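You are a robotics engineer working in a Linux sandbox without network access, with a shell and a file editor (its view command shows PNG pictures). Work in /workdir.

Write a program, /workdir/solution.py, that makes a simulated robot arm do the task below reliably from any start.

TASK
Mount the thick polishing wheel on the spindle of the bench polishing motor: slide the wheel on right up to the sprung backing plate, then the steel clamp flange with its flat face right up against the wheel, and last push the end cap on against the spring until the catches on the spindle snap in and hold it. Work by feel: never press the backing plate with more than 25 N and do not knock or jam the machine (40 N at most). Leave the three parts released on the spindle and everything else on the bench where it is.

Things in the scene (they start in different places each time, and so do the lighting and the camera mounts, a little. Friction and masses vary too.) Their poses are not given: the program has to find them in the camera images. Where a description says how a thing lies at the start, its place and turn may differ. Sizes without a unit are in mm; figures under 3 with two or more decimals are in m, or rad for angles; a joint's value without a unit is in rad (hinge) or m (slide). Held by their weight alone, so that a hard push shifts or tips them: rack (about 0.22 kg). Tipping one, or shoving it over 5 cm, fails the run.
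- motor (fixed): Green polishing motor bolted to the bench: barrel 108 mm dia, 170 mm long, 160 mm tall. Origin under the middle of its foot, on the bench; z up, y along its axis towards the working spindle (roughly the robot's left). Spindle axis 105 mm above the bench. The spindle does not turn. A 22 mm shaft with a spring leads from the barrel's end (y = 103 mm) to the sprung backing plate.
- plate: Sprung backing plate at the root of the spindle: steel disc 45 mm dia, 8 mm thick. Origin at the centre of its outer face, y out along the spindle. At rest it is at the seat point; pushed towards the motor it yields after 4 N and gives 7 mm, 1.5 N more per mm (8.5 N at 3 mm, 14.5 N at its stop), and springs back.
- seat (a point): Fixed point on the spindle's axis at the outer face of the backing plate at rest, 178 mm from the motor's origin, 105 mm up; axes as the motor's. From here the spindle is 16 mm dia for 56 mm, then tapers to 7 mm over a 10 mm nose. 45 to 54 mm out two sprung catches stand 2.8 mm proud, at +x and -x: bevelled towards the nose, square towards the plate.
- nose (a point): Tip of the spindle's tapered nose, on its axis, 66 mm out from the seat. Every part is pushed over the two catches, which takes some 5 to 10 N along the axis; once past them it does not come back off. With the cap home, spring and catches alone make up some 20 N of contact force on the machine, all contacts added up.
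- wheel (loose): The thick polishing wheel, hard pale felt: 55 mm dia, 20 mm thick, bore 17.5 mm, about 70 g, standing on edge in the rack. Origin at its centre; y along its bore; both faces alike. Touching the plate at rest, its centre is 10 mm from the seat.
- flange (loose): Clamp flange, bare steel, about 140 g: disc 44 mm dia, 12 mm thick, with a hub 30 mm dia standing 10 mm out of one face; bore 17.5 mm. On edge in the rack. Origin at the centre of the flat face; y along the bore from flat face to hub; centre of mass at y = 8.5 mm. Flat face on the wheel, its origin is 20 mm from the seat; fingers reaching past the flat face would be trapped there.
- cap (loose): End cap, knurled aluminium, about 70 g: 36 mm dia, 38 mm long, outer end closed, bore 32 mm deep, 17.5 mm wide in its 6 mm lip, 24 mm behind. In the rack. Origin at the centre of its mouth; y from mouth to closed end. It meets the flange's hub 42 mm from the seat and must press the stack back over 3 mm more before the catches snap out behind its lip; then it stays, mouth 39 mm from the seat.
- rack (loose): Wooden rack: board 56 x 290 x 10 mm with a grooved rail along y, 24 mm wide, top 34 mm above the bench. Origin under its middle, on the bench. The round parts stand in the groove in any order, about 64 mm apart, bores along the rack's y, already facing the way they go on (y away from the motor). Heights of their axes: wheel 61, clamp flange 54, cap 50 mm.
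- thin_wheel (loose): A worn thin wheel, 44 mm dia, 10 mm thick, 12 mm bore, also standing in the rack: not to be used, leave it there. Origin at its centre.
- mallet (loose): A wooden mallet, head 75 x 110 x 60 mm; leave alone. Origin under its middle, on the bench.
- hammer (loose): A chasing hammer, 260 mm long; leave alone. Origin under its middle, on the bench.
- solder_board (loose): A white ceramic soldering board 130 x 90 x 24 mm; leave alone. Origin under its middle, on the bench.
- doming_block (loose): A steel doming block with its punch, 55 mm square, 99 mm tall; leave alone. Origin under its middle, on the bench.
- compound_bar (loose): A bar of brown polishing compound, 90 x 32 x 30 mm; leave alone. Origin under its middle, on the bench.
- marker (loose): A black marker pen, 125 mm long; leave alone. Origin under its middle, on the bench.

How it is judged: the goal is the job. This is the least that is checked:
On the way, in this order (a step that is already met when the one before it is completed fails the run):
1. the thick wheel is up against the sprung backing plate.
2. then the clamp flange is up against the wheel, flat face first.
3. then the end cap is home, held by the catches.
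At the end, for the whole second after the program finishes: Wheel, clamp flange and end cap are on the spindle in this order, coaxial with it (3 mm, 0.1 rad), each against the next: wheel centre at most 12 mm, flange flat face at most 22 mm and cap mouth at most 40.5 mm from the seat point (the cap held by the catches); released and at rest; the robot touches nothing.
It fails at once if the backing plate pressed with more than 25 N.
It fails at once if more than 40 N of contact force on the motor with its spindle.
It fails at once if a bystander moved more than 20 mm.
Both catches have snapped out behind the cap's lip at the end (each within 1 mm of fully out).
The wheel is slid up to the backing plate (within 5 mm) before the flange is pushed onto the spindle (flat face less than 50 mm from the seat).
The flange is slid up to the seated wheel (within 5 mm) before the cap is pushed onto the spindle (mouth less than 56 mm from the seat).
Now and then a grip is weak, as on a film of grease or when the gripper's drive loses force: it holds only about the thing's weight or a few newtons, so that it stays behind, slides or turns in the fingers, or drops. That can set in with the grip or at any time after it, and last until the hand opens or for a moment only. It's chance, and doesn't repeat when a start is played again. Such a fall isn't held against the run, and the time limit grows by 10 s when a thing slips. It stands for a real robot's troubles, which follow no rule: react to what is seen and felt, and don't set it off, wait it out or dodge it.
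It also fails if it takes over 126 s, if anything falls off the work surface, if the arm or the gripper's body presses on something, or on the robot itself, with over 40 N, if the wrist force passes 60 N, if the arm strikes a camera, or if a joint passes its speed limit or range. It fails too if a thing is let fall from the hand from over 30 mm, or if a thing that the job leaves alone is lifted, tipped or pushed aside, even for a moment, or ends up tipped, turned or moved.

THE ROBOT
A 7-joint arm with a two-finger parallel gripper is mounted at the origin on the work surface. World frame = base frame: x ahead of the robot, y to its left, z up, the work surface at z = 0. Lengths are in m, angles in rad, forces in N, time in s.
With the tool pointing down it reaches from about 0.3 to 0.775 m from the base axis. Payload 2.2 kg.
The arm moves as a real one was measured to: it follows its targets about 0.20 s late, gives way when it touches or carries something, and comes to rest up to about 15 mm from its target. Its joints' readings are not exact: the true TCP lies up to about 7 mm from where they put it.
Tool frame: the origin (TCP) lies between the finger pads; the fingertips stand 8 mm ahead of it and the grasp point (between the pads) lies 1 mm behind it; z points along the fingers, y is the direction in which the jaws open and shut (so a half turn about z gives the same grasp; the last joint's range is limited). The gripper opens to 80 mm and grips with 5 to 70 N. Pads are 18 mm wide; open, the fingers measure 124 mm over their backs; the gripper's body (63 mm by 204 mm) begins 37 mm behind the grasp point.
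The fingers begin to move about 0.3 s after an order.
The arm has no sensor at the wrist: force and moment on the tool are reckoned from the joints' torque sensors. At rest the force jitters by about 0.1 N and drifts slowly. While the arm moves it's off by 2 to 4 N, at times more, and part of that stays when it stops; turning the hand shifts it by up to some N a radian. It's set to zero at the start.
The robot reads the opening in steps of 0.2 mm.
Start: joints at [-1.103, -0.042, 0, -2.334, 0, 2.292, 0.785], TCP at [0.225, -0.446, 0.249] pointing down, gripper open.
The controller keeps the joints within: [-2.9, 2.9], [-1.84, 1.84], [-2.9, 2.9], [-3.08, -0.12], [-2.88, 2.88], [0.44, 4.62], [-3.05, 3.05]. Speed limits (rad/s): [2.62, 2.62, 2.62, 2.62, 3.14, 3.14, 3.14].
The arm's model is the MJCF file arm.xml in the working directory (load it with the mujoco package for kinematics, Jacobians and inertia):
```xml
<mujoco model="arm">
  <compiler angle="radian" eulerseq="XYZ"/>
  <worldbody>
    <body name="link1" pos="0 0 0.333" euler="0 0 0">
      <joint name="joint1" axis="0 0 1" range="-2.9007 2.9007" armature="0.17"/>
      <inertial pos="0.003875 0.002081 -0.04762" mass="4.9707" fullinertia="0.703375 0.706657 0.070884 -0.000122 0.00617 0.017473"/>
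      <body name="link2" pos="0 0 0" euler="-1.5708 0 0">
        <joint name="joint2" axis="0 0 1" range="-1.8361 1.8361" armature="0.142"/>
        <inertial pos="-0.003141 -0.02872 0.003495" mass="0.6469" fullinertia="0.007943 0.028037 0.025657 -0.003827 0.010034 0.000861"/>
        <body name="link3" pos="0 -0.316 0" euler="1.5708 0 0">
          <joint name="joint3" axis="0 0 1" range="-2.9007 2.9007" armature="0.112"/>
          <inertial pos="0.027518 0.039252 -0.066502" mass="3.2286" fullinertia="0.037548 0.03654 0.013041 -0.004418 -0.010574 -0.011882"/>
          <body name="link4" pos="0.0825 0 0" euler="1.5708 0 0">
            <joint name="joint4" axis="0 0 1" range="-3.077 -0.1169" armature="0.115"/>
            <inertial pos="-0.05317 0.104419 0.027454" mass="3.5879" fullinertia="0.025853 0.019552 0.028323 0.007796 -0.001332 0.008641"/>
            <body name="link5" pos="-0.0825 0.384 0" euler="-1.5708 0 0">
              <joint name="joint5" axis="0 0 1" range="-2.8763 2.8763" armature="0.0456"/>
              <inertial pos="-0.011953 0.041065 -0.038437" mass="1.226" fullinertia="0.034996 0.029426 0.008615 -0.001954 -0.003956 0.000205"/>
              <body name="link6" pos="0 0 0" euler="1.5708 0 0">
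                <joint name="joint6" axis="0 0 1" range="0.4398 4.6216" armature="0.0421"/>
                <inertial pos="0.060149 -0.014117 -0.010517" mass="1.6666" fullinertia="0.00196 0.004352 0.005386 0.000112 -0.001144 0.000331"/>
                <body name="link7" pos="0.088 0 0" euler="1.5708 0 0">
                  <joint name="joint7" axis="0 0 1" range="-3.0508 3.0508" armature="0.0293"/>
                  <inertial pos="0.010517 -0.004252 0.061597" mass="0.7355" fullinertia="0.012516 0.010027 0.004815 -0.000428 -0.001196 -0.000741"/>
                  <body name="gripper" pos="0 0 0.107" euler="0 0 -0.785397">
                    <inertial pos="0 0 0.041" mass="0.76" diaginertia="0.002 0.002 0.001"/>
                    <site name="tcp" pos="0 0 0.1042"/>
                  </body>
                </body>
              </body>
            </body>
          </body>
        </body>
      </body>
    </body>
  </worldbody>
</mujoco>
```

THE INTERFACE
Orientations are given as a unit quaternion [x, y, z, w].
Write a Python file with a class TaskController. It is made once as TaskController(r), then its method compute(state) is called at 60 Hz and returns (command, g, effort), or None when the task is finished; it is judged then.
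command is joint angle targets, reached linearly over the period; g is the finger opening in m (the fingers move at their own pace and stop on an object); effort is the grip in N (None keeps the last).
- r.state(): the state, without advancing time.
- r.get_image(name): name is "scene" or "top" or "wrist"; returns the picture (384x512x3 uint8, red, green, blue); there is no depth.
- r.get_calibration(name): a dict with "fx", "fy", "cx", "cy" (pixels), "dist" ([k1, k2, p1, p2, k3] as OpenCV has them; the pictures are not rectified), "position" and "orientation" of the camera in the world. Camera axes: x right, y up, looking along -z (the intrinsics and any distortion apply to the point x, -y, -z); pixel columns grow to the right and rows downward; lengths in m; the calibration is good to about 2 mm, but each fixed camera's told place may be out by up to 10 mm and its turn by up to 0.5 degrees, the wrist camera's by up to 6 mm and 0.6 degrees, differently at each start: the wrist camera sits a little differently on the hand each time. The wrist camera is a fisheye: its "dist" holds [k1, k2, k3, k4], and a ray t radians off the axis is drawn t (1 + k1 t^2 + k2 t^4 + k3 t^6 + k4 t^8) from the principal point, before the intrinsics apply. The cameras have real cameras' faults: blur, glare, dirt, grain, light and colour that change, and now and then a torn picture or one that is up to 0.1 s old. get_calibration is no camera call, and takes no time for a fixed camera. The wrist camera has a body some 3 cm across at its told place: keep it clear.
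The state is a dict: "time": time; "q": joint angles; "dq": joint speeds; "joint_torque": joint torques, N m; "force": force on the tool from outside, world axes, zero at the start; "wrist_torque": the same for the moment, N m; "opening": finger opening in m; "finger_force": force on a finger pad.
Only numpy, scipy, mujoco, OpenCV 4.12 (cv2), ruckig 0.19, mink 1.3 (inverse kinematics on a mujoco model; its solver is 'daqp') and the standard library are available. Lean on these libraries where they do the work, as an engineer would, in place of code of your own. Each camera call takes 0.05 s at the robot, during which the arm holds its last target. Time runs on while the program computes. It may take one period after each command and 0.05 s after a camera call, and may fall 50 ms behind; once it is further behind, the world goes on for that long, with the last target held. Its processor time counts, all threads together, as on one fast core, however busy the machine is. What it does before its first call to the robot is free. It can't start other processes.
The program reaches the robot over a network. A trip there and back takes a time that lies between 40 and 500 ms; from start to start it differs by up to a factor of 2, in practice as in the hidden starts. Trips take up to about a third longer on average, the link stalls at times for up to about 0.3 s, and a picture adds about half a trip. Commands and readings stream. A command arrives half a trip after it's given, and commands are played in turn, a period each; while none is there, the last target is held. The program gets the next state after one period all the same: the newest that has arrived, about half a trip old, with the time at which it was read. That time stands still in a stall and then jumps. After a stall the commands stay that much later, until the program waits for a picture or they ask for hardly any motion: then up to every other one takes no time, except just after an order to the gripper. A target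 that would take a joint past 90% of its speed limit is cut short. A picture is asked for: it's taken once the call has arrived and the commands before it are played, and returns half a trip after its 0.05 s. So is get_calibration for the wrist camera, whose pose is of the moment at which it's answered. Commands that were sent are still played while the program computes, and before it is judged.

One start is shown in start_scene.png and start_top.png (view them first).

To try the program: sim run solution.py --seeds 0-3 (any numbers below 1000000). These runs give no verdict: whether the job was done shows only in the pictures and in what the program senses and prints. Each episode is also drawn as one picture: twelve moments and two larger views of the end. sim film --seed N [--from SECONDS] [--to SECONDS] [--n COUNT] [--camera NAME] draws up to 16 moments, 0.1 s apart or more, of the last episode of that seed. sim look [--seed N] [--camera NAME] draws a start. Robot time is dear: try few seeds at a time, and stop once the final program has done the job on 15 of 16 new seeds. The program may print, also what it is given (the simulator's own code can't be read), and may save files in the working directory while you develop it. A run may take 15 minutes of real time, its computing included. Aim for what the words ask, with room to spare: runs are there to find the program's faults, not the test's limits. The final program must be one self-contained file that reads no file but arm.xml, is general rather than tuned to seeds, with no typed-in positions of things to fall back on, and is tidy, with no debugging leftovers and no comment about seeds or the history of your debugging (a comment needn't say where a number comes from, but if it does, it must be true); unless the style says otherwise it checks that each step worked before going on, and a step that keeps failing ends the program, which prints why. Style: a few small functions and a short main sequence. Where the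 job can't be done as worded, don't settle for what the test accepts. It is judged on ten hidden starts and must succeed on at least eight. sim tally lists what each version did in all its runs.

View /workdir/start_scene.png

View /workdir/start_top.png

```bash
cd /workdir; ls -la; sim --help; sim run --help; sim film --help; sim look --help; nproc; python -c "import matplotlib; print(matplotlib.__version__)"
```

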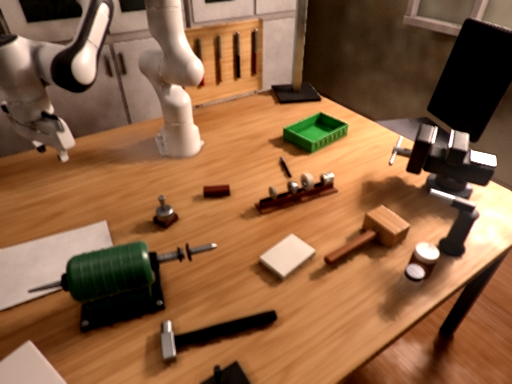

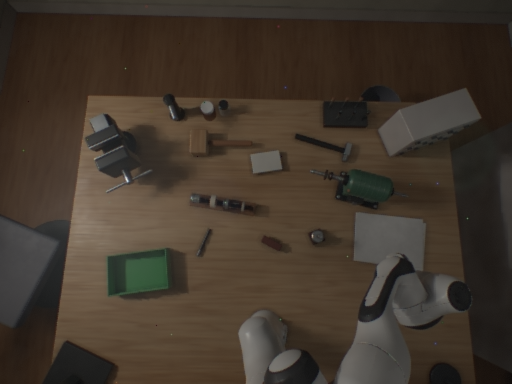

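```text
total 468
drwxr-xr-x  3 agent agent   4096 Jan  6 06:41 .
drwxr-xr-x 23 root  root    4096 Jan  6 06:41 ..
-rw-r--r--  1 agent agent   2538 Jan  1  1970 arm.xml
drwxr-xr-x  2 agent agent   4096 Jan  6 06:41 pics
-rw-r--r--  1 agent agent 274503 Jan  1  1970 start_scene.png
-rw-r--r--  1 agent agent 182848 Jan  1  1970 start_top.png
usage: sim [-h] {run,look,film,tally} ...

positional arguments:
  {run,look,film,tally}

options:
  -h, --help            show this help message and exit
usage: sim run [-h] [--seeds SEEDS] [--film] program

positional arguments:
  program

options:
  -h, --help     show this help message and exit
  --seeds SEEDS
  --film
usage: sim film [-h] [--seed SEED] [--from START] [--to STOP] [--n N]
                [--camera CAMERA]

options:
  -h, --help       show this help message and exit
  --seed SEED
  --from START
  --to STOP
  --n N
  --camera CAMERA
usage: sim look [-h] [--seed SEED] [--camera CAMERA]

options:
  -h, --help       show this help message and exit
  --seed SEED
  --camera CAMERA
4
Traceback (most recent call last):
  File "<string>", line 1, in <module>
    import matplotlib; print(matplotlib.__version__)
    ^^^^^^^^^^^^^^^^^
ModuleNotFoundError: No module named 'matplotlib'
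```

```bash
cd /workdir; ls pics; for s in 0 1 2; do sim look --seed $s; done; sim look --seed 0 --camera wrist; ls pics; python -V; pip list 2>/dev/null; sim tally
```

```text
picture: /workdir/pics/look_1.png
picture: /workdir/pics/look_2.png
picture: /workdir/pics/look_3.png
picture: /workdir/pics/look_4.png
look_1.png
look_2.png
look_3.png
look_4.png
Python 3.13.15
no runs yet
```

View /workdir/pics/look_1.png

View /workdir/pics/look_2.png

View /workdir/pics/look_3.png

View /workdir/pics/look_4.png

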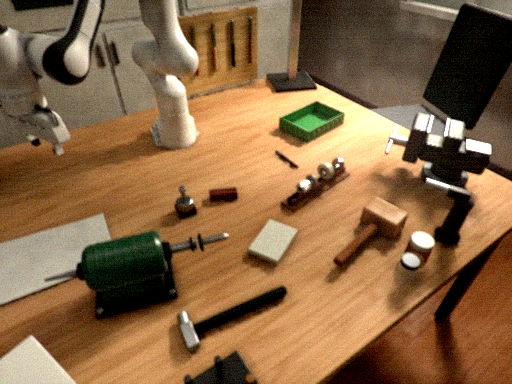

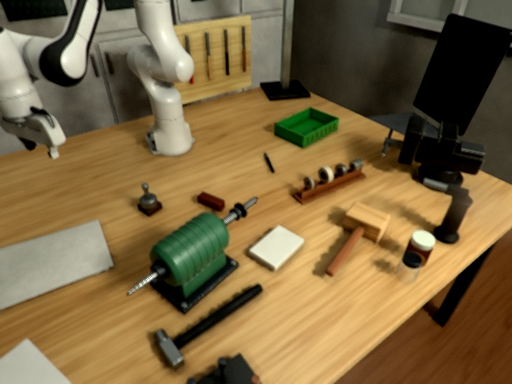

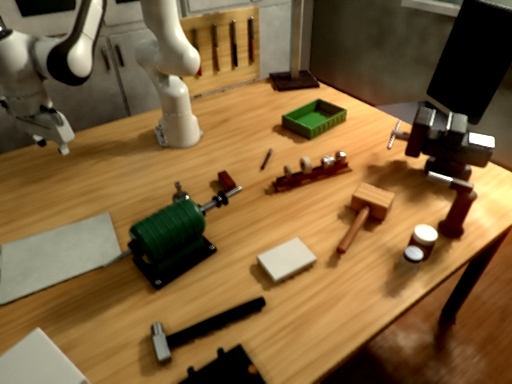

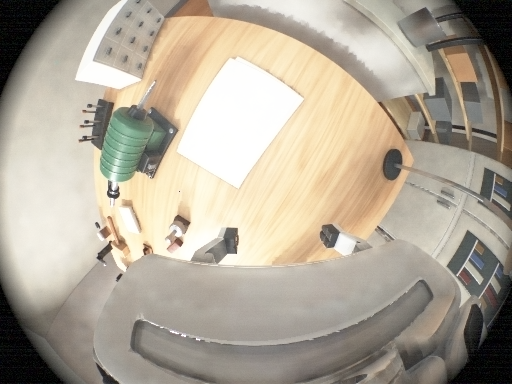

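```bash
cd /workdir; mkdir -p dev data; cat > dev/probe0.py <<'E'
import numpy as np, cv2, pickle, time, os
class TaskController:
    def __init__(s, r):
        s.r=r; s.n=0
    def compute(s, st):
        r=s.r; d={'st':st}
        for c in ('top','scene','wrist'):
            t=r.state()['time']
            d[c]=r.get_image(c); t1=r.state()['time']; d[c+'_cal']=r.get_calibration(c)
            print(c,t,t1,r.state()['time'],d[c+'_cal'])
        print(st, os.getcwd())
        pickle.dump(d,open('data/p0_%d.pkl'%(time.time_ns()//1000000),'wb'))
        return None
E
time sim run dev/probe0.py --seeds 0-5; ls data
```

```text
seed 0: ran (2.76 s)
  peaks (forces smoothed over 0.04 s; joint_speed as a share of its limit): {'wrist_N': 0.04, 'joint_speed': 0.0}
  printed:
    top 0.0 0.2667 0.2667 {'fx': 278.592, 'fy': 278.592, 'cx': 259.24399999999997, 'cy': 194.86, 'dist': array([0., 0., 0., 0., 0.]), 'position': array([0.33715304, 0.02364479, 1.21248538]), 'orientation': array([-0.06364438,  0.06528915,  0.70767714, -0.70062814])}
    scene 0.2667 0.6667 0.6667 {'fx': 345.69066666666663, 'fy': 345.25333333333333, 'cx': 259.22266666666667, 'cy': 191.72933333333333, 'dist': array([-0.0562 ,  0.06441,  0.0006 ,  0.00081, -0.02084]), 'position': array([ 1.18112676, -0.41836584,  0.74338265]), 'orientation': array([0.37829117, 0.19623219, 0.42098555, 0.8007246 ])}
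    wrist 0.6667 1.0917 1.35 {'fx': 122.0, 'fy': 121.75999999999999, 'cx': 256.3, 'cy': 189.62, 'dist': array([ 0.1013, -0.0175,  0.    ,  0.    ]), 'position': array([ 0.27566806, -0.50125885,  0.33361734]), 'orientation': array([ 0.03863775, -0.16101691,  0.95935515, -0.22851341])}
    {'time': 0.0, 'q': array([-1.10310576e+00, -4.15635536e-02,  4.32737133e-04, -2.33377775e+00,
           -1.70165098e-07,  2.29240832e+00,  7.85410673e-01]), 'dq': array([-0.00341738, -0.00231432, -0.00287912,  0.00040995,  0.0022978 ,
            0.00507349, -0.00012672]), 'joint_torque': array([-5.82713084e-02, -2.66552286e+01, -7.54913653e-02,  2.06708774e+01,
            4.67881082e-01,  2.25798520e+00, -1.33019068e-03]), 'force': array([0., 0., 0.]), 'wrist_torque': array([-0.0040308 , -0.00260727, -0.00606297]), 'finger_force': 0.0, 'opening': 0.080472} /workdir
seed 1: ran (3.12 s)
  peaks (forces smoothed over 0.04 s; joint_speed as a share of its limit): {'wrist_N': 0.04, 'joint_speed': 0.0}
  printed:
    top 0.0 0.3417 0.3417 {'fx': 278.592, 'fy': 278.592, 'cx': 259.24399999999997, 'cy': 194.86, 'dist': array([0., 0., 0., 0., 0.]), 'position': array([0.31469991, 0.03572728, 1.2303688 ]), 'orientation': array([-0.06938926,  0.06563444,  0.71100983, -0.69666511])}
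    scene 0.3417 0.8167 0.8167 {'fx': 345.69066666666663, 'fy': 345.25333333333333, 'cx': 259.22266666666667, 'cy': 191.72933333333333, 'dist': array([-0.0562 ,  0.06441,  0.0006 ,  0.00081, -0.02084]), 'position': array([ 1.18565064, -0.43861122,  0.70117724]), 'orientation': array([0.39531563, 0.19661472, 0.40948838, 0.7983655 ])}
    wrist 0.8167 1.3583 1.6583 {'fx': 122.0, 'fy': 121.75999999999999, 'cx': 256.3, 'cy': 189.62, 'dist': array([ 0.1013, -0.0175,  0.    ,  0.    ]), 'position': array([ 0.27566683, -0.50125902,  0.3336138 ]), 'orientation': array([ 0.03863776, -0.1610169 ,  0.95935512, -0.22851355])}
    {'time': 0.0, 'q': array([-1.10309899e+00, -4.15573504e-02,  4.23297592e-04, -2.33378449e+00,
            1.74190709e-06,  2.29242622e+00,  7.85397295e-01]), 'dq': array([-0.00292185, -0.00105584,  0.0035861 ,  0.00334151,  0.00272317,
            0.00250127,  0.00084413]), 'joint_torque': array([-5.52396906e-02, -2.66326705e+01, -6.46468568e-02,  2.06977303e+01,
            4.87975565e-01,  2.26664909e+00, -1.68339010e-03]), 'force': array([0., 0., 0.]), 'wrist_torque': array([ 0.005983  , -0.01368882,  0.00404998]), 'finger_force': 0.0, 'opening': 0.080472} /workdir
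seed 2: ran (2.87 s)
  peaks (forces smoothed over 0.04 s; joint_speed as a share of its limit): {'wrist_N': 0.04, 'joint_speed': 0.0}
  printed:
    top 0.0 0.3 0.3 {'fx': 278.592, 'fy': 278.592, 'cx': 259.24399999999997, 'cy': 194.86, 'dist': array([0., 0., 0., 0., 0.]), 'position': array([0.32963588, 0.05076966, 1.2401472 ]), 'orientation': array([ 0.05746796, -0.0753726 , -0.69818273,  0.7096177 ])}
    scene 0.3 0.7333 0.7333 {'fx': 345.69066666666663, 'fy': 345.25333333333333, 'cx': 259.22266666666667, 'cy': 191.72933333333333, 'dist': array([-0.0562 ,  0.06441,  0.0006 ,  0.00081, -0.02084]), 'position': array([ 1.19915329, -0.408986  ,  0.72518603]), 'orientation': array([0.37369555, 0.20610887, 0.42078392, 0.80050713])}
    wrist 0.7333 1.175 1.4417 {'fx': 122.0, 'fy': 121.75999999999999, 'cx': 256.3, 'cy': 189.62, 'dist': array([ 0.1013, -0.0175,  0.    ,  0.    ]), 'position': array([ 0.27567609, -0.50125997,  0.33360465]), 'orientation': array([ 0.03863788, -0.16101708,  0.95935509, -0.22851352])}
    {'time': 0.0, 'q': array([-1.10308988e+00, -4.15571187e-02,  4.27650940e-04, -2.33377838e+00,
           -5.62226695e-06,  2.29243165e+00,  7.85401806e-01]), 'dq': array([ 0.00208374,  0.00029621,  0.00195813, -0.00206052,  0.00230484,
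            0.0007722 , -0.00020337]), 'joint_torque': array([-5.86782655e-02, -2.66533763e+01, -9.83617442e-02,  2.06706313e+01,
            4.74061119e-01,  2.25951619e+00, -2.57303592e-02]), 'force': array([0., 0., 0.]), 'wrist_torque': array([ 0.0015068 ,  0.00786106, -0.00428143]), 'finger_force': 0.0, 'opening': 0.080472} /workdir
seed 3: ran (3.19 s)
  peaks (forces smoothed over 0.04 s; joint_speed as a share of its limit): {'wrist_N': 0.04, 'joint_speed': 0.0}
  printed:
    top 0.0 0.3667 0.3667 {'fx': 278.592, 'fy': 278.592, 'cx': 259.24399999999997, 'cy': 194.86, 'dist': array([0., 0., 0., 0., 0.]), 'position': array([0.34220016, 0.03422043, 1.2402137 ]), 'orientation': array([ 0.05737998, -0.05299616, -0.69680789,  0.71299208])}
    scene 0.3667 0.875 0.875 {'fx': 345.69066666666663, 'fy': 345.25333333333333, 'cx': 259.22266666666667, 'cy': 191.72933333333333, 'dist': array([-0.0562 ,  0.06441,  0.0006 ,  0.00081, -0.02084]), 'position': array([ 1.19967866, -0.42352337,  0.72675049]), 'orientation': array([0.37567297, 0.20117688, 0.42128409, 0.80057317])}
    wrist 0.875 1.3833 1.7167 {'fx': 122.0, 'fy': 121.75999999999999, 'cx': 256.3, 'cy': 189.62, 'dist': array([ 0.1013, -0.0175,  0.    ,  0.    ]), 'position': array([ 0.27567106, -0.50125901,  0.33361549]), 'orientation': array([ 0.03863778, -0.16101708,  0.95935509, -0.22851352])}
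    {'time': 0.0, 'q': array([-1.10309645e+00, -4.15583366e-02,  4.20890411e-04, -2.33377915e+00,
            1.08518478e-05,  2.29242265e+00,  7.85403940e-01]), 'dq': array([ 0.00031488,  0.00096501, -0.00074139, -0.00127152,  0.00066308,
           -0.00213281, -0.00064529]), 'joint_torque': array([-3.57758982e-02, -2.66437432e+01, -8.65844006e-02,  2.06500300e+01,
            4.73474649e-01,  2.27260948e+00,  3.02458509e-03]), 'force': array([0., 0., 0.]), 'wrist_torque': array([-0.00398195, -0.00553562, -0.00846493]), 'finger_force': 0.0, 'opening': 0.080472} /workdir
seed 4: ran (2.55 s)
  peaks (forces smoothed over 0.04 s; joint_speed as a share of its limit): {'wrist_N': 0.04, 'joint_speed': 0.0}
  printed:
    top 0.0 0.25 0.25 {'fx': 278.592, 'fy': 278.592, 'cx': 259.24399999999997, 'cy': 194.86, 'dist': array([0., 0., 0., 0., 0.]), 'position': array([0.31657627, 0.02204363, 1.2320094 ]), 'orientation': array([ 0.0731571 , -0.06266745, -0.70107196,  0.70655427])}
    scene 0.25 0.5917 0.5917 {'fx': 345.69066666666663, 'fy': 345.25333333333333, 'cx': 259.22266666666667, 'cy': 191.72933333333333, 'dist': array([-0.0562 ,  0.06441,  0.0006 ,  0.00081, -0.02084]), 'position': array([ 1.19682258, -0.39965289,  0.72981525]), 'orientation': array([0.38523634, 0.21040976, 0.42034867, 0.7941207 ])}
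    wrist 0.5917 0.975 1.1583 {'fx': 122.0, 'fy': 121.75999999999999, 'cx': 256.3, 'cy': 189.62, 'dist': array([ 0.1013, -0.0175,  0.    ,  0.    ]), 'position': array([ 0.27566286, -0.50125877,  0.33361417]), 'orientation': array([ 0.03863777, -0.16101696,  0.95935513, -0.22851346])}
    {'time': 0.0, 'q': array([-1.10309740e+00, -4.15570654e-02,  4.25739577e-04, -2.33377372e+00,
            3.15385318e-06,  2.29242219e+00,  7.85389251e-01]), 'dq': array([-0.00100845, -0.00241571, -0.00162837,  0.00120915,  0.00196275,
           -0.00074976, -0.00065407]), 'joint_torque': array([ -0.05058289, -26.67163268,  -0.09482787,  20.6747682 ,
             0.46321268,   2.28921349,  -0.03119506]), 'force': array([0., 0., 0.]), 'wrist_torque': array([ 0.0157229 , -0.01129285,  0.0168846 ]), 'finger_force': 0.0, 'opening': 0.080472} /workdir
seed 5: ran (3.58 s)
  peaks (forces smoothed over 0.04 s; joint_speed as a share of its limit): {'wrist_N': 0.04, 'joint_speed': 0.0}
  printed:
    top 0.0 0.4917 0.4917 {'fx': 278.592, 'fy': 278.592, 'cx': 259.24399999999997, 'cy': 194.86, 'dist': array([0., 0., 0., 0., 0.]), 'position': array([0.32673014, 0.04626489, 1.22085752]), 'orientation': array([-0.05696645,  0.06977769,  0.71027757, -0.69813442])}
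    scene 0.4917 1.1167 1.1167 {'fx': 345.69066666666663, 'fy': 345.25333333333333, 'cx': 259.22266666666667, 'cy': 191.72933333333333, 'dist': array([-0.0562 ,  0.06441,  0.0006 ,  0.00081, -0.02084]), 'position': array([ 1.18936721, -0.42804216,  0.72759218]), 'orientation': array([0.38476683, 0.1946274 , 0.42126074, 0.79788098])}
    wrist 1.1167 1.7333 2.0833 {'fx': 122.0, 'fy': 121.75999999999999, 'cx': 256.3, 'cy': 189.62, 'dist': array([ 0.1013, -0.0175,  0.    ,  0.    ]), 'position': array([ 0.27567743, -0.50125988,  0.33360748]), 'orientation': array([ 0.0386378 , -0.16101689,  0.95935512, -0.22851354])}
    {'time': 0.0, 'q': array([-1.10309594e+00, -4.15642426e-02,  4.23979571e-04, -2.33378947e+00,
            4.43967388e-06,  2.29241369e+00,  7.85387201e-01]), 'dq': array([-0.00169079, -0.00391474,  0.00095782,  0.00035712,  0.00215678,
           -0.00434488, -0.0026188 ]), 'joint_torque': array([-4.11739604e-02, -2.66771117e+01, -7.41529979e-02,  2.06396467e+01,
            4.59142017e-01,  2.25391391e+00,  7.87543522e-03]), 'force': array([0., 0., 0.]), 'wrist_torque': array([-0.00132877,  0.00355669,  0.00570141]), 'finger_force': 0.0, 'opening': 0.080472} /workdir
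6 run
p0_1799217712897.pkl
p0_1799217713098.pkl
p0_1799217713221.pkl
p0_1799217715131.pkl
p0_1799217720340.pkl
p0_1799217721847.pkl

real	0m16.837s
user	0m0.034s
sys	0m0.000s
```

```bash
cd /workdir; cat > dev/v0.py <<'E'
import pickle,glob,cv2,numpy as np,mujoco
from scipy.spatial.transform import Rotation as R
fs=sorted(glob.glob('data/p0_*'))
ds=[pickle.load(open(f,'rb')) for f in fs]
m=mujoco.MjModel.from_xml_path('arm.xml'); d=mujoco.MjData(m)
d.qpos[:]=ds[0]['st']['q']; mujoco.mj_kinematics(m,d)
p=d.site_xpos[0]; Rt=d.site_xmat[0].reshape(3,3); c=ds[0]['wrist_cal']
print(p,Rt); print(Rt.T@(c['position']-p)); print(Rt.T@R.from_quat(c['orientation']).as_matrix())
def ortho(D,name,z):
    c=D[name+'_cal']; Rc=R.from_quat(c['orientation']).as_matrix()
    X,Y=np.meshgrid(np.arange(0.8,0.2,-0.0015),np.arange(0.45,-0.5,-0.0015),indexing='ij')
    P=(np.stack([X,Y,X*0+z],-1)-c['position'])@Rc*[1,-1,-1]
    K=np.array([[c['fx'],0,c['cx']],[0,c['fy'],c['cy']],[0,0,1]])
    uv=cv2.projectPoints(P.reshape(-1,3),np.zeros(3),np.zeros(3),K,c['dist'])[0].reshape(*X.shape,2).astype('f4')
    return cv2.remap(D[name],uv[...,0],uv[...,1],cv2.INTER_CUBIC)
for k in (0,1):
  cv2.imwrite('pics/o%d.png'%k,np.vstack([np.hstack([ortho(D,'top',0.03),ortho(D,'scene',0.03)]) for D in ds[3*k:3*k+3]])[...,::-1])
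cv2.imwrite('pics/w.png',np.vstack([np.hstack([D['wrist'] for D in ds[3*k:3*k+3]]) for k in (0,1)])[...,::-1])
E
python dev/v0.py
```

View /workdir/pics/o0.png

View /workdir/pics/o1.png

View /workdir/pics/w.png

```text
[ 0.2256865  -0.44635236  0.24930473] [[ 4.51220879e-01 -8.92412299e-01  8.18579604e-05]
 [-8.92412278e-01 -4.51220886e-01 -1.94357942e-04]
 [ 2.10383440e-04  1.46473126e-05 -9.99999978e-01]]
[ 0.0715743  -0.01983464 -0.08428515]
[[-3.66155216e-04  9.45092511e-01  3.26802711e-01]
 [ 9.99999792e-01  5.19635489e-04 -3.82336088e-04]
 [-5.31161260e-04  3.26802503e-01 -9.45092505e-01]]
```

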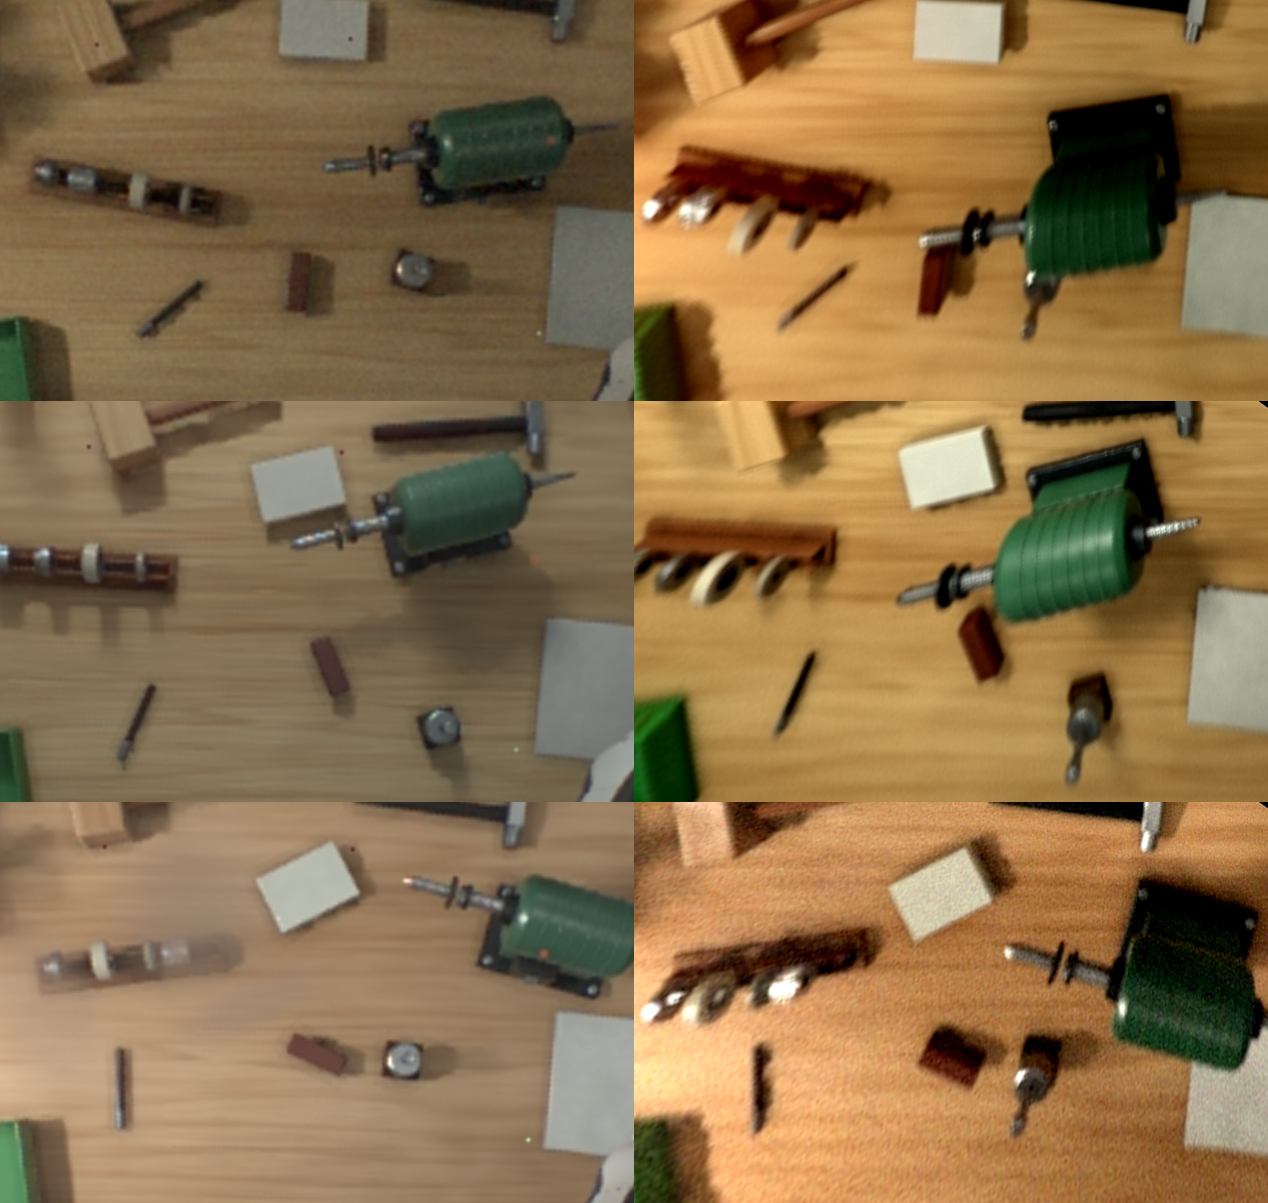

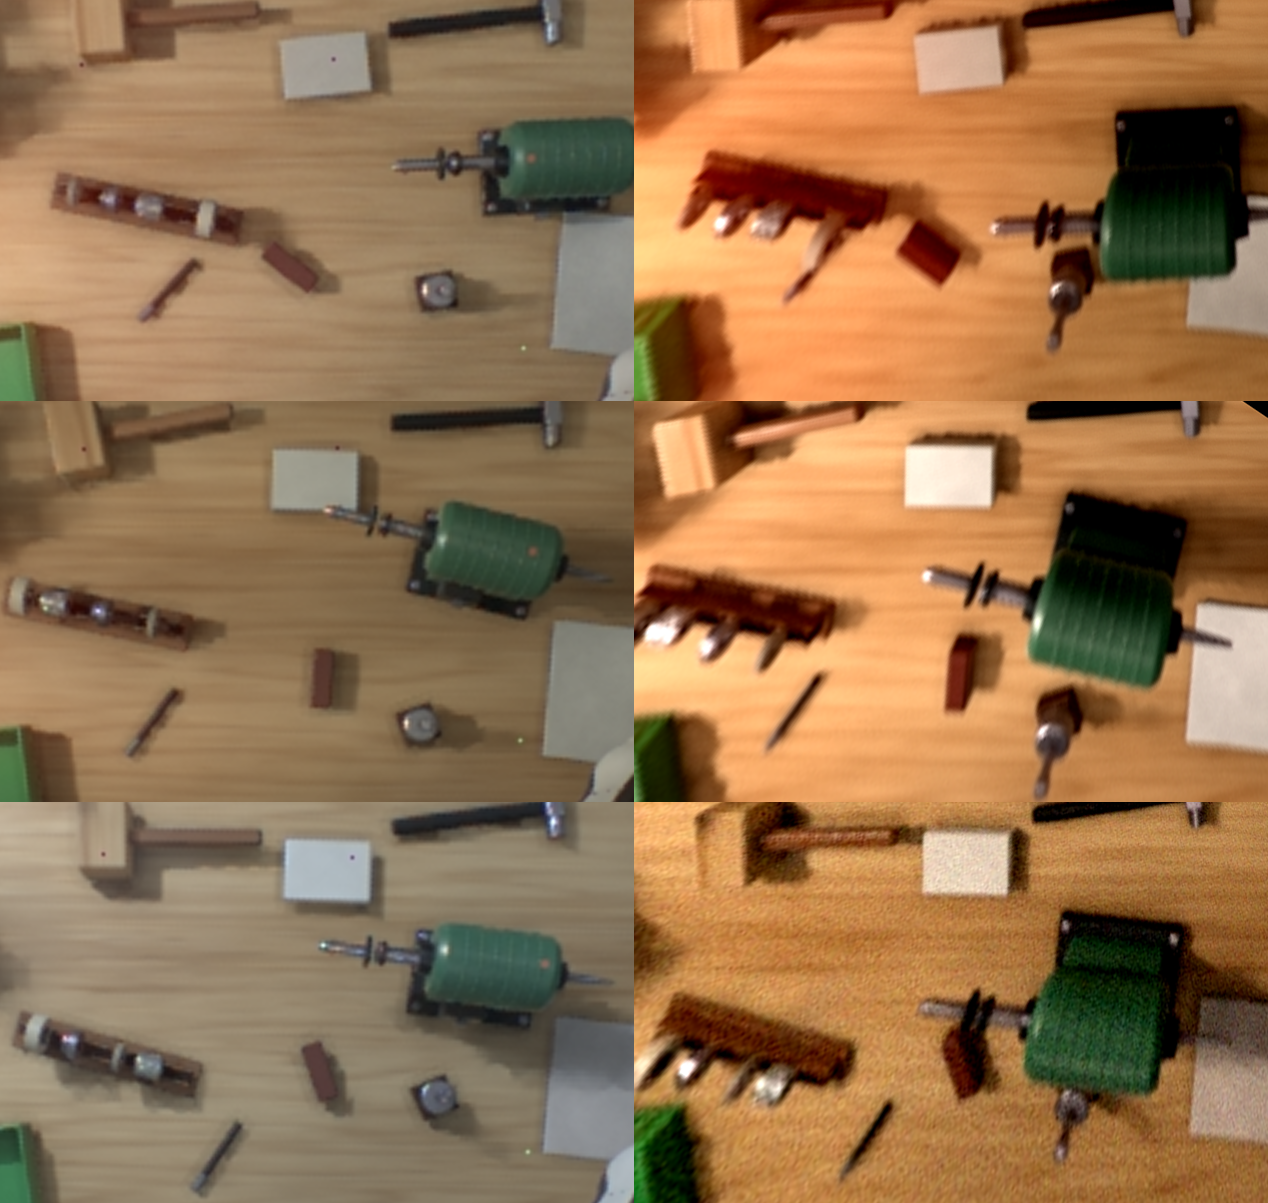

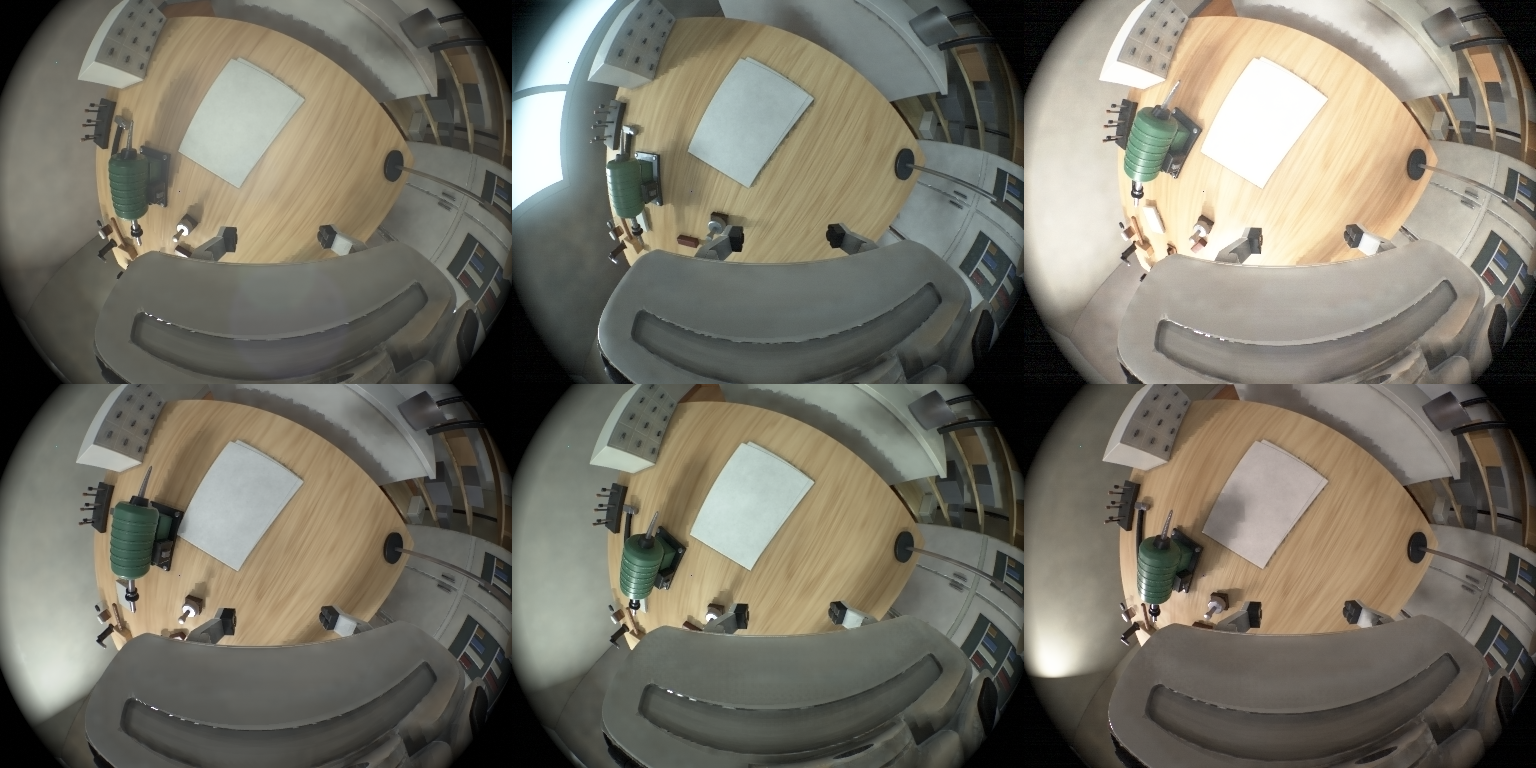

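```bash
cd /workdir; cat > dev/base.py <<'E'
import numpy as np, cv2, mujoco
from scipy.spatial.transform import Rotation
from scipy.optimize import least_squares
cv2.setNumThreads(1)
MM=1e-3; DT=1/60
def pose(p, R=np.eye(3)):
    T=np.eye(4); T[:3,:3]=R; T[:3,3]=p; return T
def rz(a): return Rotation.from_rotvec([0,0,a]).as_matrix()
def apply(T,P): return P@T[:3,:3].T+T[:3,3]
def cam_pose(cal):
    return pose(cal['position'], Rotation.from_quat(cal['orientation']).as_matrix()*[1,-1,-1])
def project(cal,P):
    x,y,z=np.moveaxis(P,-1,0); k=cal['dist']
    if len(k)==4:
        r=np.hypot(x,y)+1e-12; t=np.arctan2(r,z); t2=t*t
        s=t*(1+t2*(k[0]+t2*(k[1]+t2*(k[2]+t2*k[3]))))/r
        u,v=x*s,y*s
    else:
        x,y=x/z,y/z; r2=np.minimum(x*x+y*y,1.5); s=1+r2*(k[0]+r2*(k[1]+r2*k[4]))
        u=x*s+2*k[2]*x*y+k[3]*(r2+2*x*x); v=y*s+k[2]*(r2+2*y*y)+2*k[3]*x*y
    return np.stack([cal['fx']*u+cal['cx'],cal['fy']*v+cal['cy']],-1)
CELL=0.004
GRID=np.stack(np.meshgrid(np.arange(0.2,0.9,CELL),np.arange(-0.65,0.65,CELL),indexing='ij'),-1)
def plan_view(img,cal,z):
    P=np.dstack([GRID,np.full(GRID.shape[:2],z)])
    uv=project(cal,apply(np.linalg.inv(cam_pose(cal)),P)).astype('f4')
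    return cv2.remap(cv2.GaussianBlur(img,(0,0),0.8),uv,None,cv2.INTER_LINEAR,borderMode=cv2.BORDER_REPLICATE)
def find_bar(m,width,length,rim):
    u,v=np.meshgrid(*[np.arange(-48,49)*CELL]*2,indexing='ij'); best=(-np.inf,)
    for yaw in np.arange(-0.8,0.81,0.04):
        a,b=abs(u*np.cos(yaw)+v*np.sin(yaw))-width/2,abs(v*np.cos(yaw)-u*np.sin(yaw))-length/2
        d=np.maximum(a,b); ins=np.clip(.5-d/CELL,0,1); out=np.clip(.5-(d-rim)/CELL,0,1)-ins
        s=cv2.filter2D(m,-1,(ins/ins.sum()-out/out.sum()).astype('f4'))
        i=np.unravel_index(s.argmax(),s.shape)
        if s[i]>best[0]: best=(s[i],GRID[i],yaw)
    return best
def survey(shots):
    green,red=[],[]
    for img,cal in shots:
        R,G,B=cv2.split(np.log(plan_view(img,cal,0.105).astype('f4')+8))
        green.append(np.clip((G-np.maximum(R,B))/0.1,0,1))
        v=plan_view(img,cal,0.015)
        R,G,B=cv2.split(np.log((v+8.)/(cv2.medianBlur(v,51)+8.)).astype('f4'))
        red.append(np.clip(-G/0.4,0,1)*np.clip(0.3+(R-G)/0.15,0,1))
    return find_bar(np.minimum(*green),.108,.17,.02),find_bar(sum(red)/2,.056,.29,.02),np.minimum(*green),sum(red)/2
E
cat > dev/v1.py <<'E'
import sys; sys.path.insert(0,'dev')
from base import *
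import pickle,glob,time
out=[]
for f in sorted(glob.glob('data/p0_*')):
    D=pickle.load(open(f,'rb')); t=time.process_time()
    m,r,g,rd=survey([(D[c],D[c+'_cal']) for c in('top','scene')]); print(m,r,time.process_time()-t)
    ims=[plan_view(D['top'],D['top_cal'],.105),plan_view(D['top'],D['top_cal'],.015),np.dstack([rd,g,g*0]).__mul__(255).astype('u1')]
    for im,(b,w,l) in zip(ims,((m,.108,.17),(r,.056,.29))):
        c=np.array([[w,l],[w,-l],[-w,-l],[-w,l]])/2@rz(b[2])[:2,:2].T+b[1]
        cv2.polylines(im,[np.round((c-GRID[0,0])/CELL)[:,::-1].astype('i4')],True,(0,255,255))
    out.append(np.hstack(ims))
cv2.imwrite('pics/t.png',np.vstack(out)[...,::-1])
D=pickle.load(open(sorted(glob.glob('data/p0_*'))[3],'rb'))
cv2.imwrite('pics/t2.png',np.vstack([cv2.resize(pickle.load(open(f,'rb'))['wrist'][210:275,180:390,::-1],None,fx=6,fy=6,interpolation=cv2.INTER_CUBIC) for f in sorted(glob.glob('data/p0_*'))[2:5]]))
E
python dev/v1.py
```

View /workdir/pics/t.png

View /workdir/pics/t2.png

```text
(np.float32(0.8351267), array([ 0.568, -0.262]), np.float64(0.1600000000000008)) (np.float32(0.42595634), array([0.788, 0.198]), np.float64(0.24000000000000088)) 0.49722005800000013
(np.float32(0.8351678), array([ 0.628, -0.226]), np.float64(0.2800000000000009)) (np.float32(0.38122737), array([0.796, 0.118]), np.float64(0.360000000000001)) 0.369669217
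(np.float32(0.77969974), array([ 0.588, -0.382]), np.float64(-0.1999999999999995)) (np.float32(0.4232949), array([0.268, 0.598]), np.float64(0.08000000000000074)) 0.36642955099999996
(np.float32(0.8585162), array([ 0.544, -0.362]), np.float64(0.0400000000000007)) (np.float32(0.5039851), array([0.768, 0.17 ]), np.float64(0.2800000000000009)) 0.36153084700000004
(np.float32(0.82448983), array([ 0.556, -0.27 ]), np.float64(-0.23999999999999955)) (np.float32(0.5195123), array([0.476, 0.274]), np.float64(-0.1999999999999995)) 0.3616181489999999
(np.float32(0.83601725), array([0.264, 0.462]), np.float64(0.12000000000000077)) (np.float32(0.41146278), array([0.42 , 0.286]), np.float64(-0.2799999999999996)) 0.359592299
```

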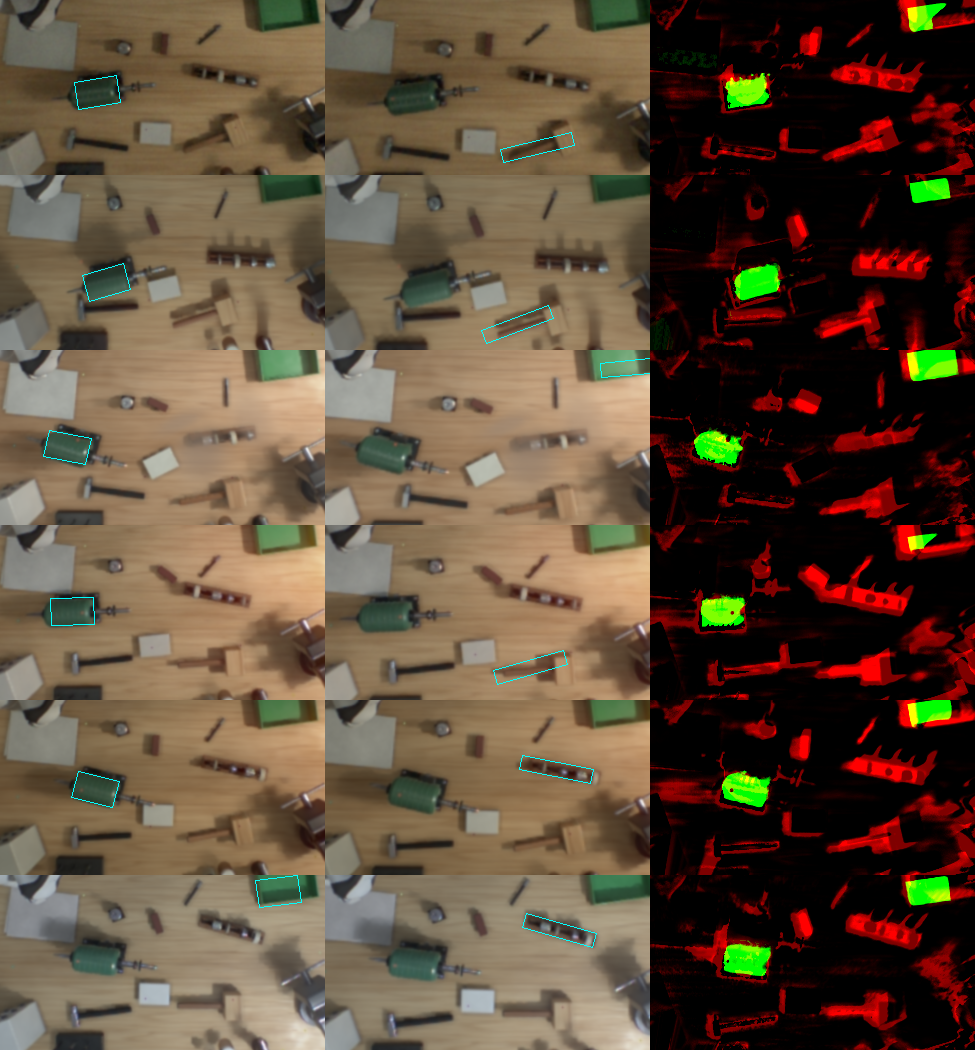

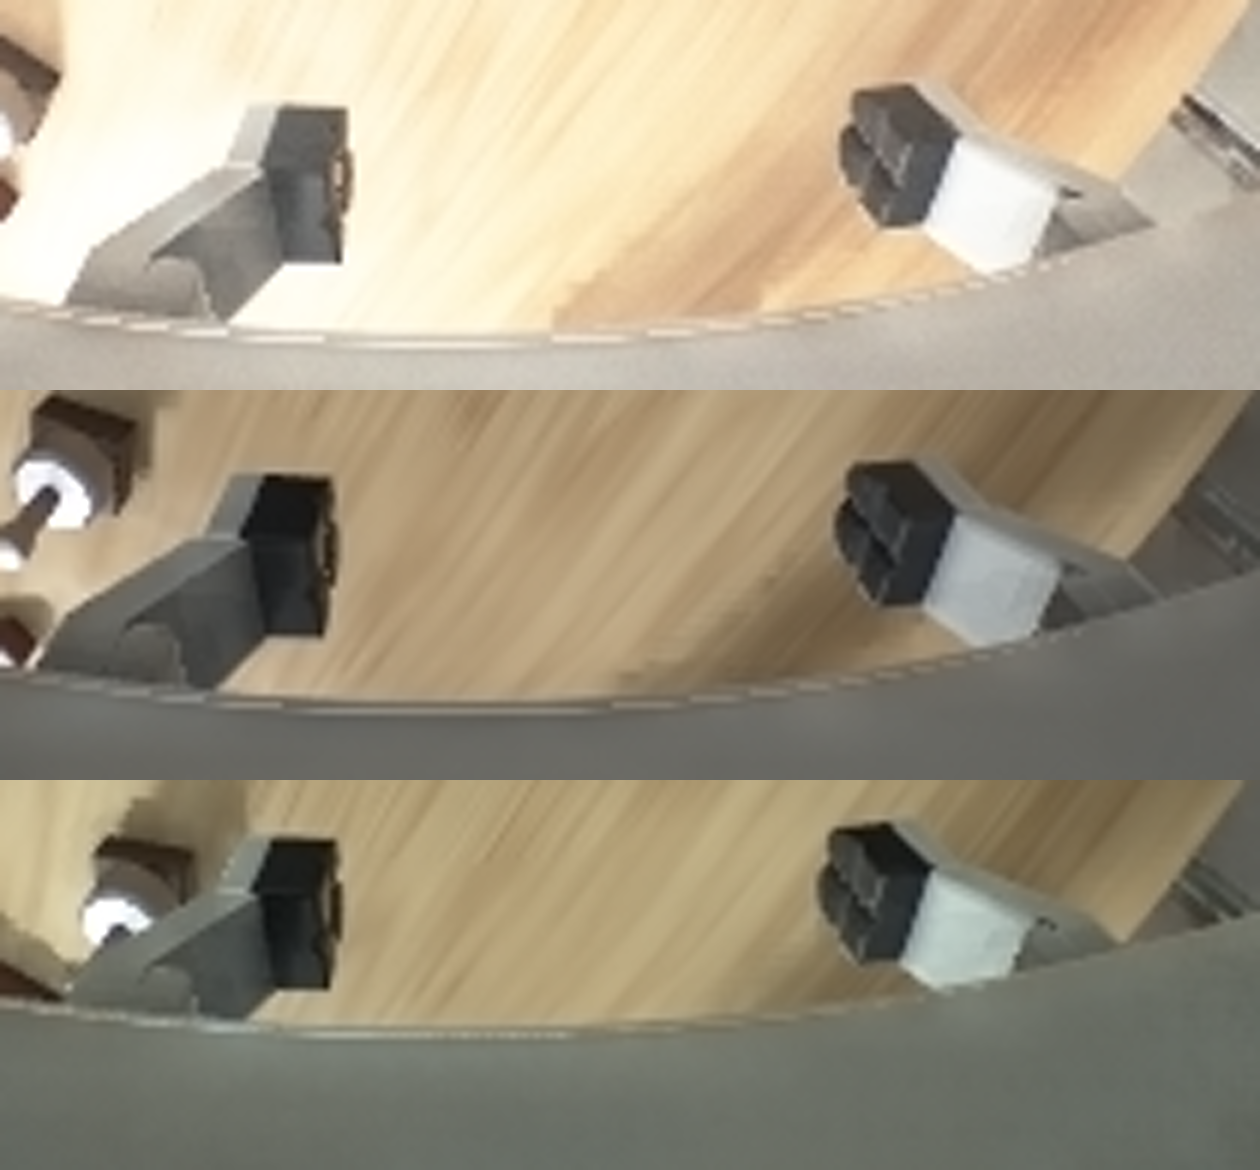

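```bash
cd /workdir; python - <<'E'
import re
s=open('dev/base.py').read()
s=s[:s.index('def find_bar')]+'''def find_bar(m,width,length,pieces):
    u,v=np.meshgrid(*[np.arange(-42,43)*CELL]*2,indexing='ij'); best=(-np.inf,)
    reach=np.linalg.norm(GRID,axis=2)<0.775
    for yaw in np.arange(-0.7,0.71,0.05):
        a,b=u*np.cos(yaw)+v*np.sin(yaw),v*np.cos(yaw)-u*np.sin(yaw)
        d=np.maximum(abs(a)-width/2,abs(b)-length/2)
        ins=np.clip(.5-d/CELL,0,1); out=np.clip(.5-(d-.02)/CELL,0,1)-ins
        piece=np.clip((b/length+.5)*pieces,0,pieces-1).astype(int)
        s=[]
        for k in range(pieces):
            i,o=ins*(piece==k),out*(piece==k)
            s.append(cv2.filter2D(m,-1,(i/i.sum()-o/o.sum()).astype('f4')))
        s=(np.min(s,0)+np.mean(s,0))/2*reach
        i=np.unravel_index(s.argmax(),s.shape)
        if s[i]>best[0]: best=(s[i],GRID[i],yaw)
    return best
def survey(shots):
    green,red=0,0
    for img,cal in shots:
        R,G,B=cv2.split(np.log(plan_view(img,cal,0.105).astype('f4')+8))
        green+=np.clip((G-np.maximum(R,B))/0.1,0,1)/2
        v=plan_view(img,cal,0.015)
        bench=np.median(v.reshape(-1,3),axis=0)+8
        R,G,B=cv2.split(np.log((v+8.)/(cv2.medianBlur(v,51)+8.)).astype('f4'))
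        hue=np.log((v[...,0]+8.)/(v[...,1]+8.)*bench[1]/bench[0]).astype('f4')
        red+=np.clip(-G/0.5,0,1)*np.clip(0.5+hue/0.2,0,1)/2
    return find_bar(green,.108,.17,1),find_bar(red,.056,.29,3),green,red
'''
open('dev/base.py','w').write(s)
E
python dev/v1.py
cat > dev/k.py <<'E'
import sys; sys.path.insert(0,'dev')
from base import *
m=mujoco.MjModel.from_xml_path('arm.xml'); d=mujoco.MjData(m)
def fk(q):
    d.qpos[:]=q; mujoco.mj_kinematics(m,d); return d.site_xpos[0].copy(),d.site_xmat[0].reshape(3,3).copy()
D=np.array([[0,-1,0],[-1,0,0],[0,0,-1.]])
for p,yaw in (([.52,.47,.055],-.3),([.45,.42,.055],-.3),([.45,.42,.16],-.3),([.42,.3,.055],-.3)):
  q=np.array([.7,.4,0,-2,0,2.4,3.3])
  for q3 in (0,-.3,-.6,-.9,-1.2):
    def f(q):
        a,R=fk(q); return np.r_[a-p,Rotation.from_matrix(R@(rz(yaw)@D).T).as_rotvec(),q[2]-q3]
    q=least_squares(f,q).x; print(p,q.round(2))
E
python dev/k.py
```

View /workdir/pics/t.png

```text
(np.float32(0.6106305), array([ 0.568, -0.262]), np.float64(0.1500000000000008)) (np.float32(0.42314458), array([0.516, 0.266]), np.float64(-0.1999999999999995)) 0.48869143000000004
(np.float32(0.66025364), array([ 0.624, -0.222]), np.float64(0.20000000000000084)) (np.float32(0.30872226), array([0.756, 0.17 ]), np.float64(0.6500000000000012)) 0.41279644699999984
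(np.float32(0.54797125), array([ 0.588, -0.382]), np.float64(-0.1999999999999995)) (np.float32(0.427447), array([ 0.416, -0.094]), np.float64(-0.04999999999999938)) 0.42569803199999967
(np.float32(0.6679083), array([ 0.544, -0.362]), np.float64(0.05000000000000071)) (np.float32(0.43001467), array([0.488, 0.23 ]), np.float64(-0.1999999999999995)) 0.41628148900000017
(np.float32(0.6394262), array([ 0.56, -0.27]), np.float64(-0.1999999999999995)) (np.float32(0.48575032), array([0.48 , 0.274]), np.float64(-0.1999999999999995)) 0.4208672069999997
(np.float32(0.58669084), array([ 0.54 , -0.266]), np.float64(-0.14999999999999947)) (np.float32(0.40867895), array([0.42, 0.29]), np.float64(-0.2999999999999996)) 0.5069295760000001
[0.52, 0.47, 0.055] [ 0.73  0.82  0.   -1.55 -0.    2.38  3.39]
[0.52, 0.47, 0.055] [ 0.99  0.85 -0.3  -1.55  0.32  2.35  3.21]
[0.52, 0.47, 0.055] [ 1.22  0.95 -0.6  -1.52  0.64  2.27  3.05]
[0.52, 0.47, 0.055] [ 1.41  1.11 -0.9  -1.49  0.97  2.12  2.91]
[0.52, 0.47, 0.055] [ 1.55  1.35 -1.2  -1.47  1.3   1.91  2.83]
[0.45, 0.42, 0.055] [ 0.75  0.61  0.   -1.95 -0.    2.57  3.41]
[0.45, 0.42, 0.055] [ 1.05  0.64 -0.3  -1.94  0.32  2.54  3.2 ]
[0.45, 0.42, 0.055] [ 1.34  0.74 -0.6  -1.92  0.64  2.45  3.  ]
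[0.45, 0.42, 0.055] [ 1.59  0.92 -0.9  -1.88  0.97  2.29  2.83]
[0.45, 0.42, 0.055] [ 1.78  1.23 -1.2  -1.85  1.32  2.    2.71]
[0.45, 0.42, 0.16] [ 0.75  0.41 -0.   -1.96 -0.    2.37  3.41]
[0.45, 0.42, 0.16] [ 1.04  0.43 -0.3  -1.96  0.18  2.36  3.29]
[0.45, 0.42, 0.16] [ 1.31  0.49 -0.6  -1.95  0.37  2.33  3.16]
[0.45, 0.42, 0.16] [ 1.57  0.62 -0.9  -1.93  0.63  2.25  3.01]
[0.45, 0.42, 0.16] [ 1.78  0.89 -1.2  -1.9   0.96  2.06  2.83]
[0.42, 0.3, 0.055] [ 0.62  0.42  0.   -2.33 -0.    2.74  3.28]
[0.42, 0.3, 0.055] [ 0.96  0.44 -0.3  -2.32  0.32  2.72  3.05]
[0.42, 0.3, 0.055] [ 1.29  0.52 -0.6  -2.29  0.64  2.65  2.83]
[0.42, 0.3, 0.055] [ 1.59  0.7  -0.9  -2.25  0.97  2.49  2.62]
[0.42, 0.3, 0.055] [ 1.86  1.07 -1.2  -2.21  1.34  2.14  2.46]
```

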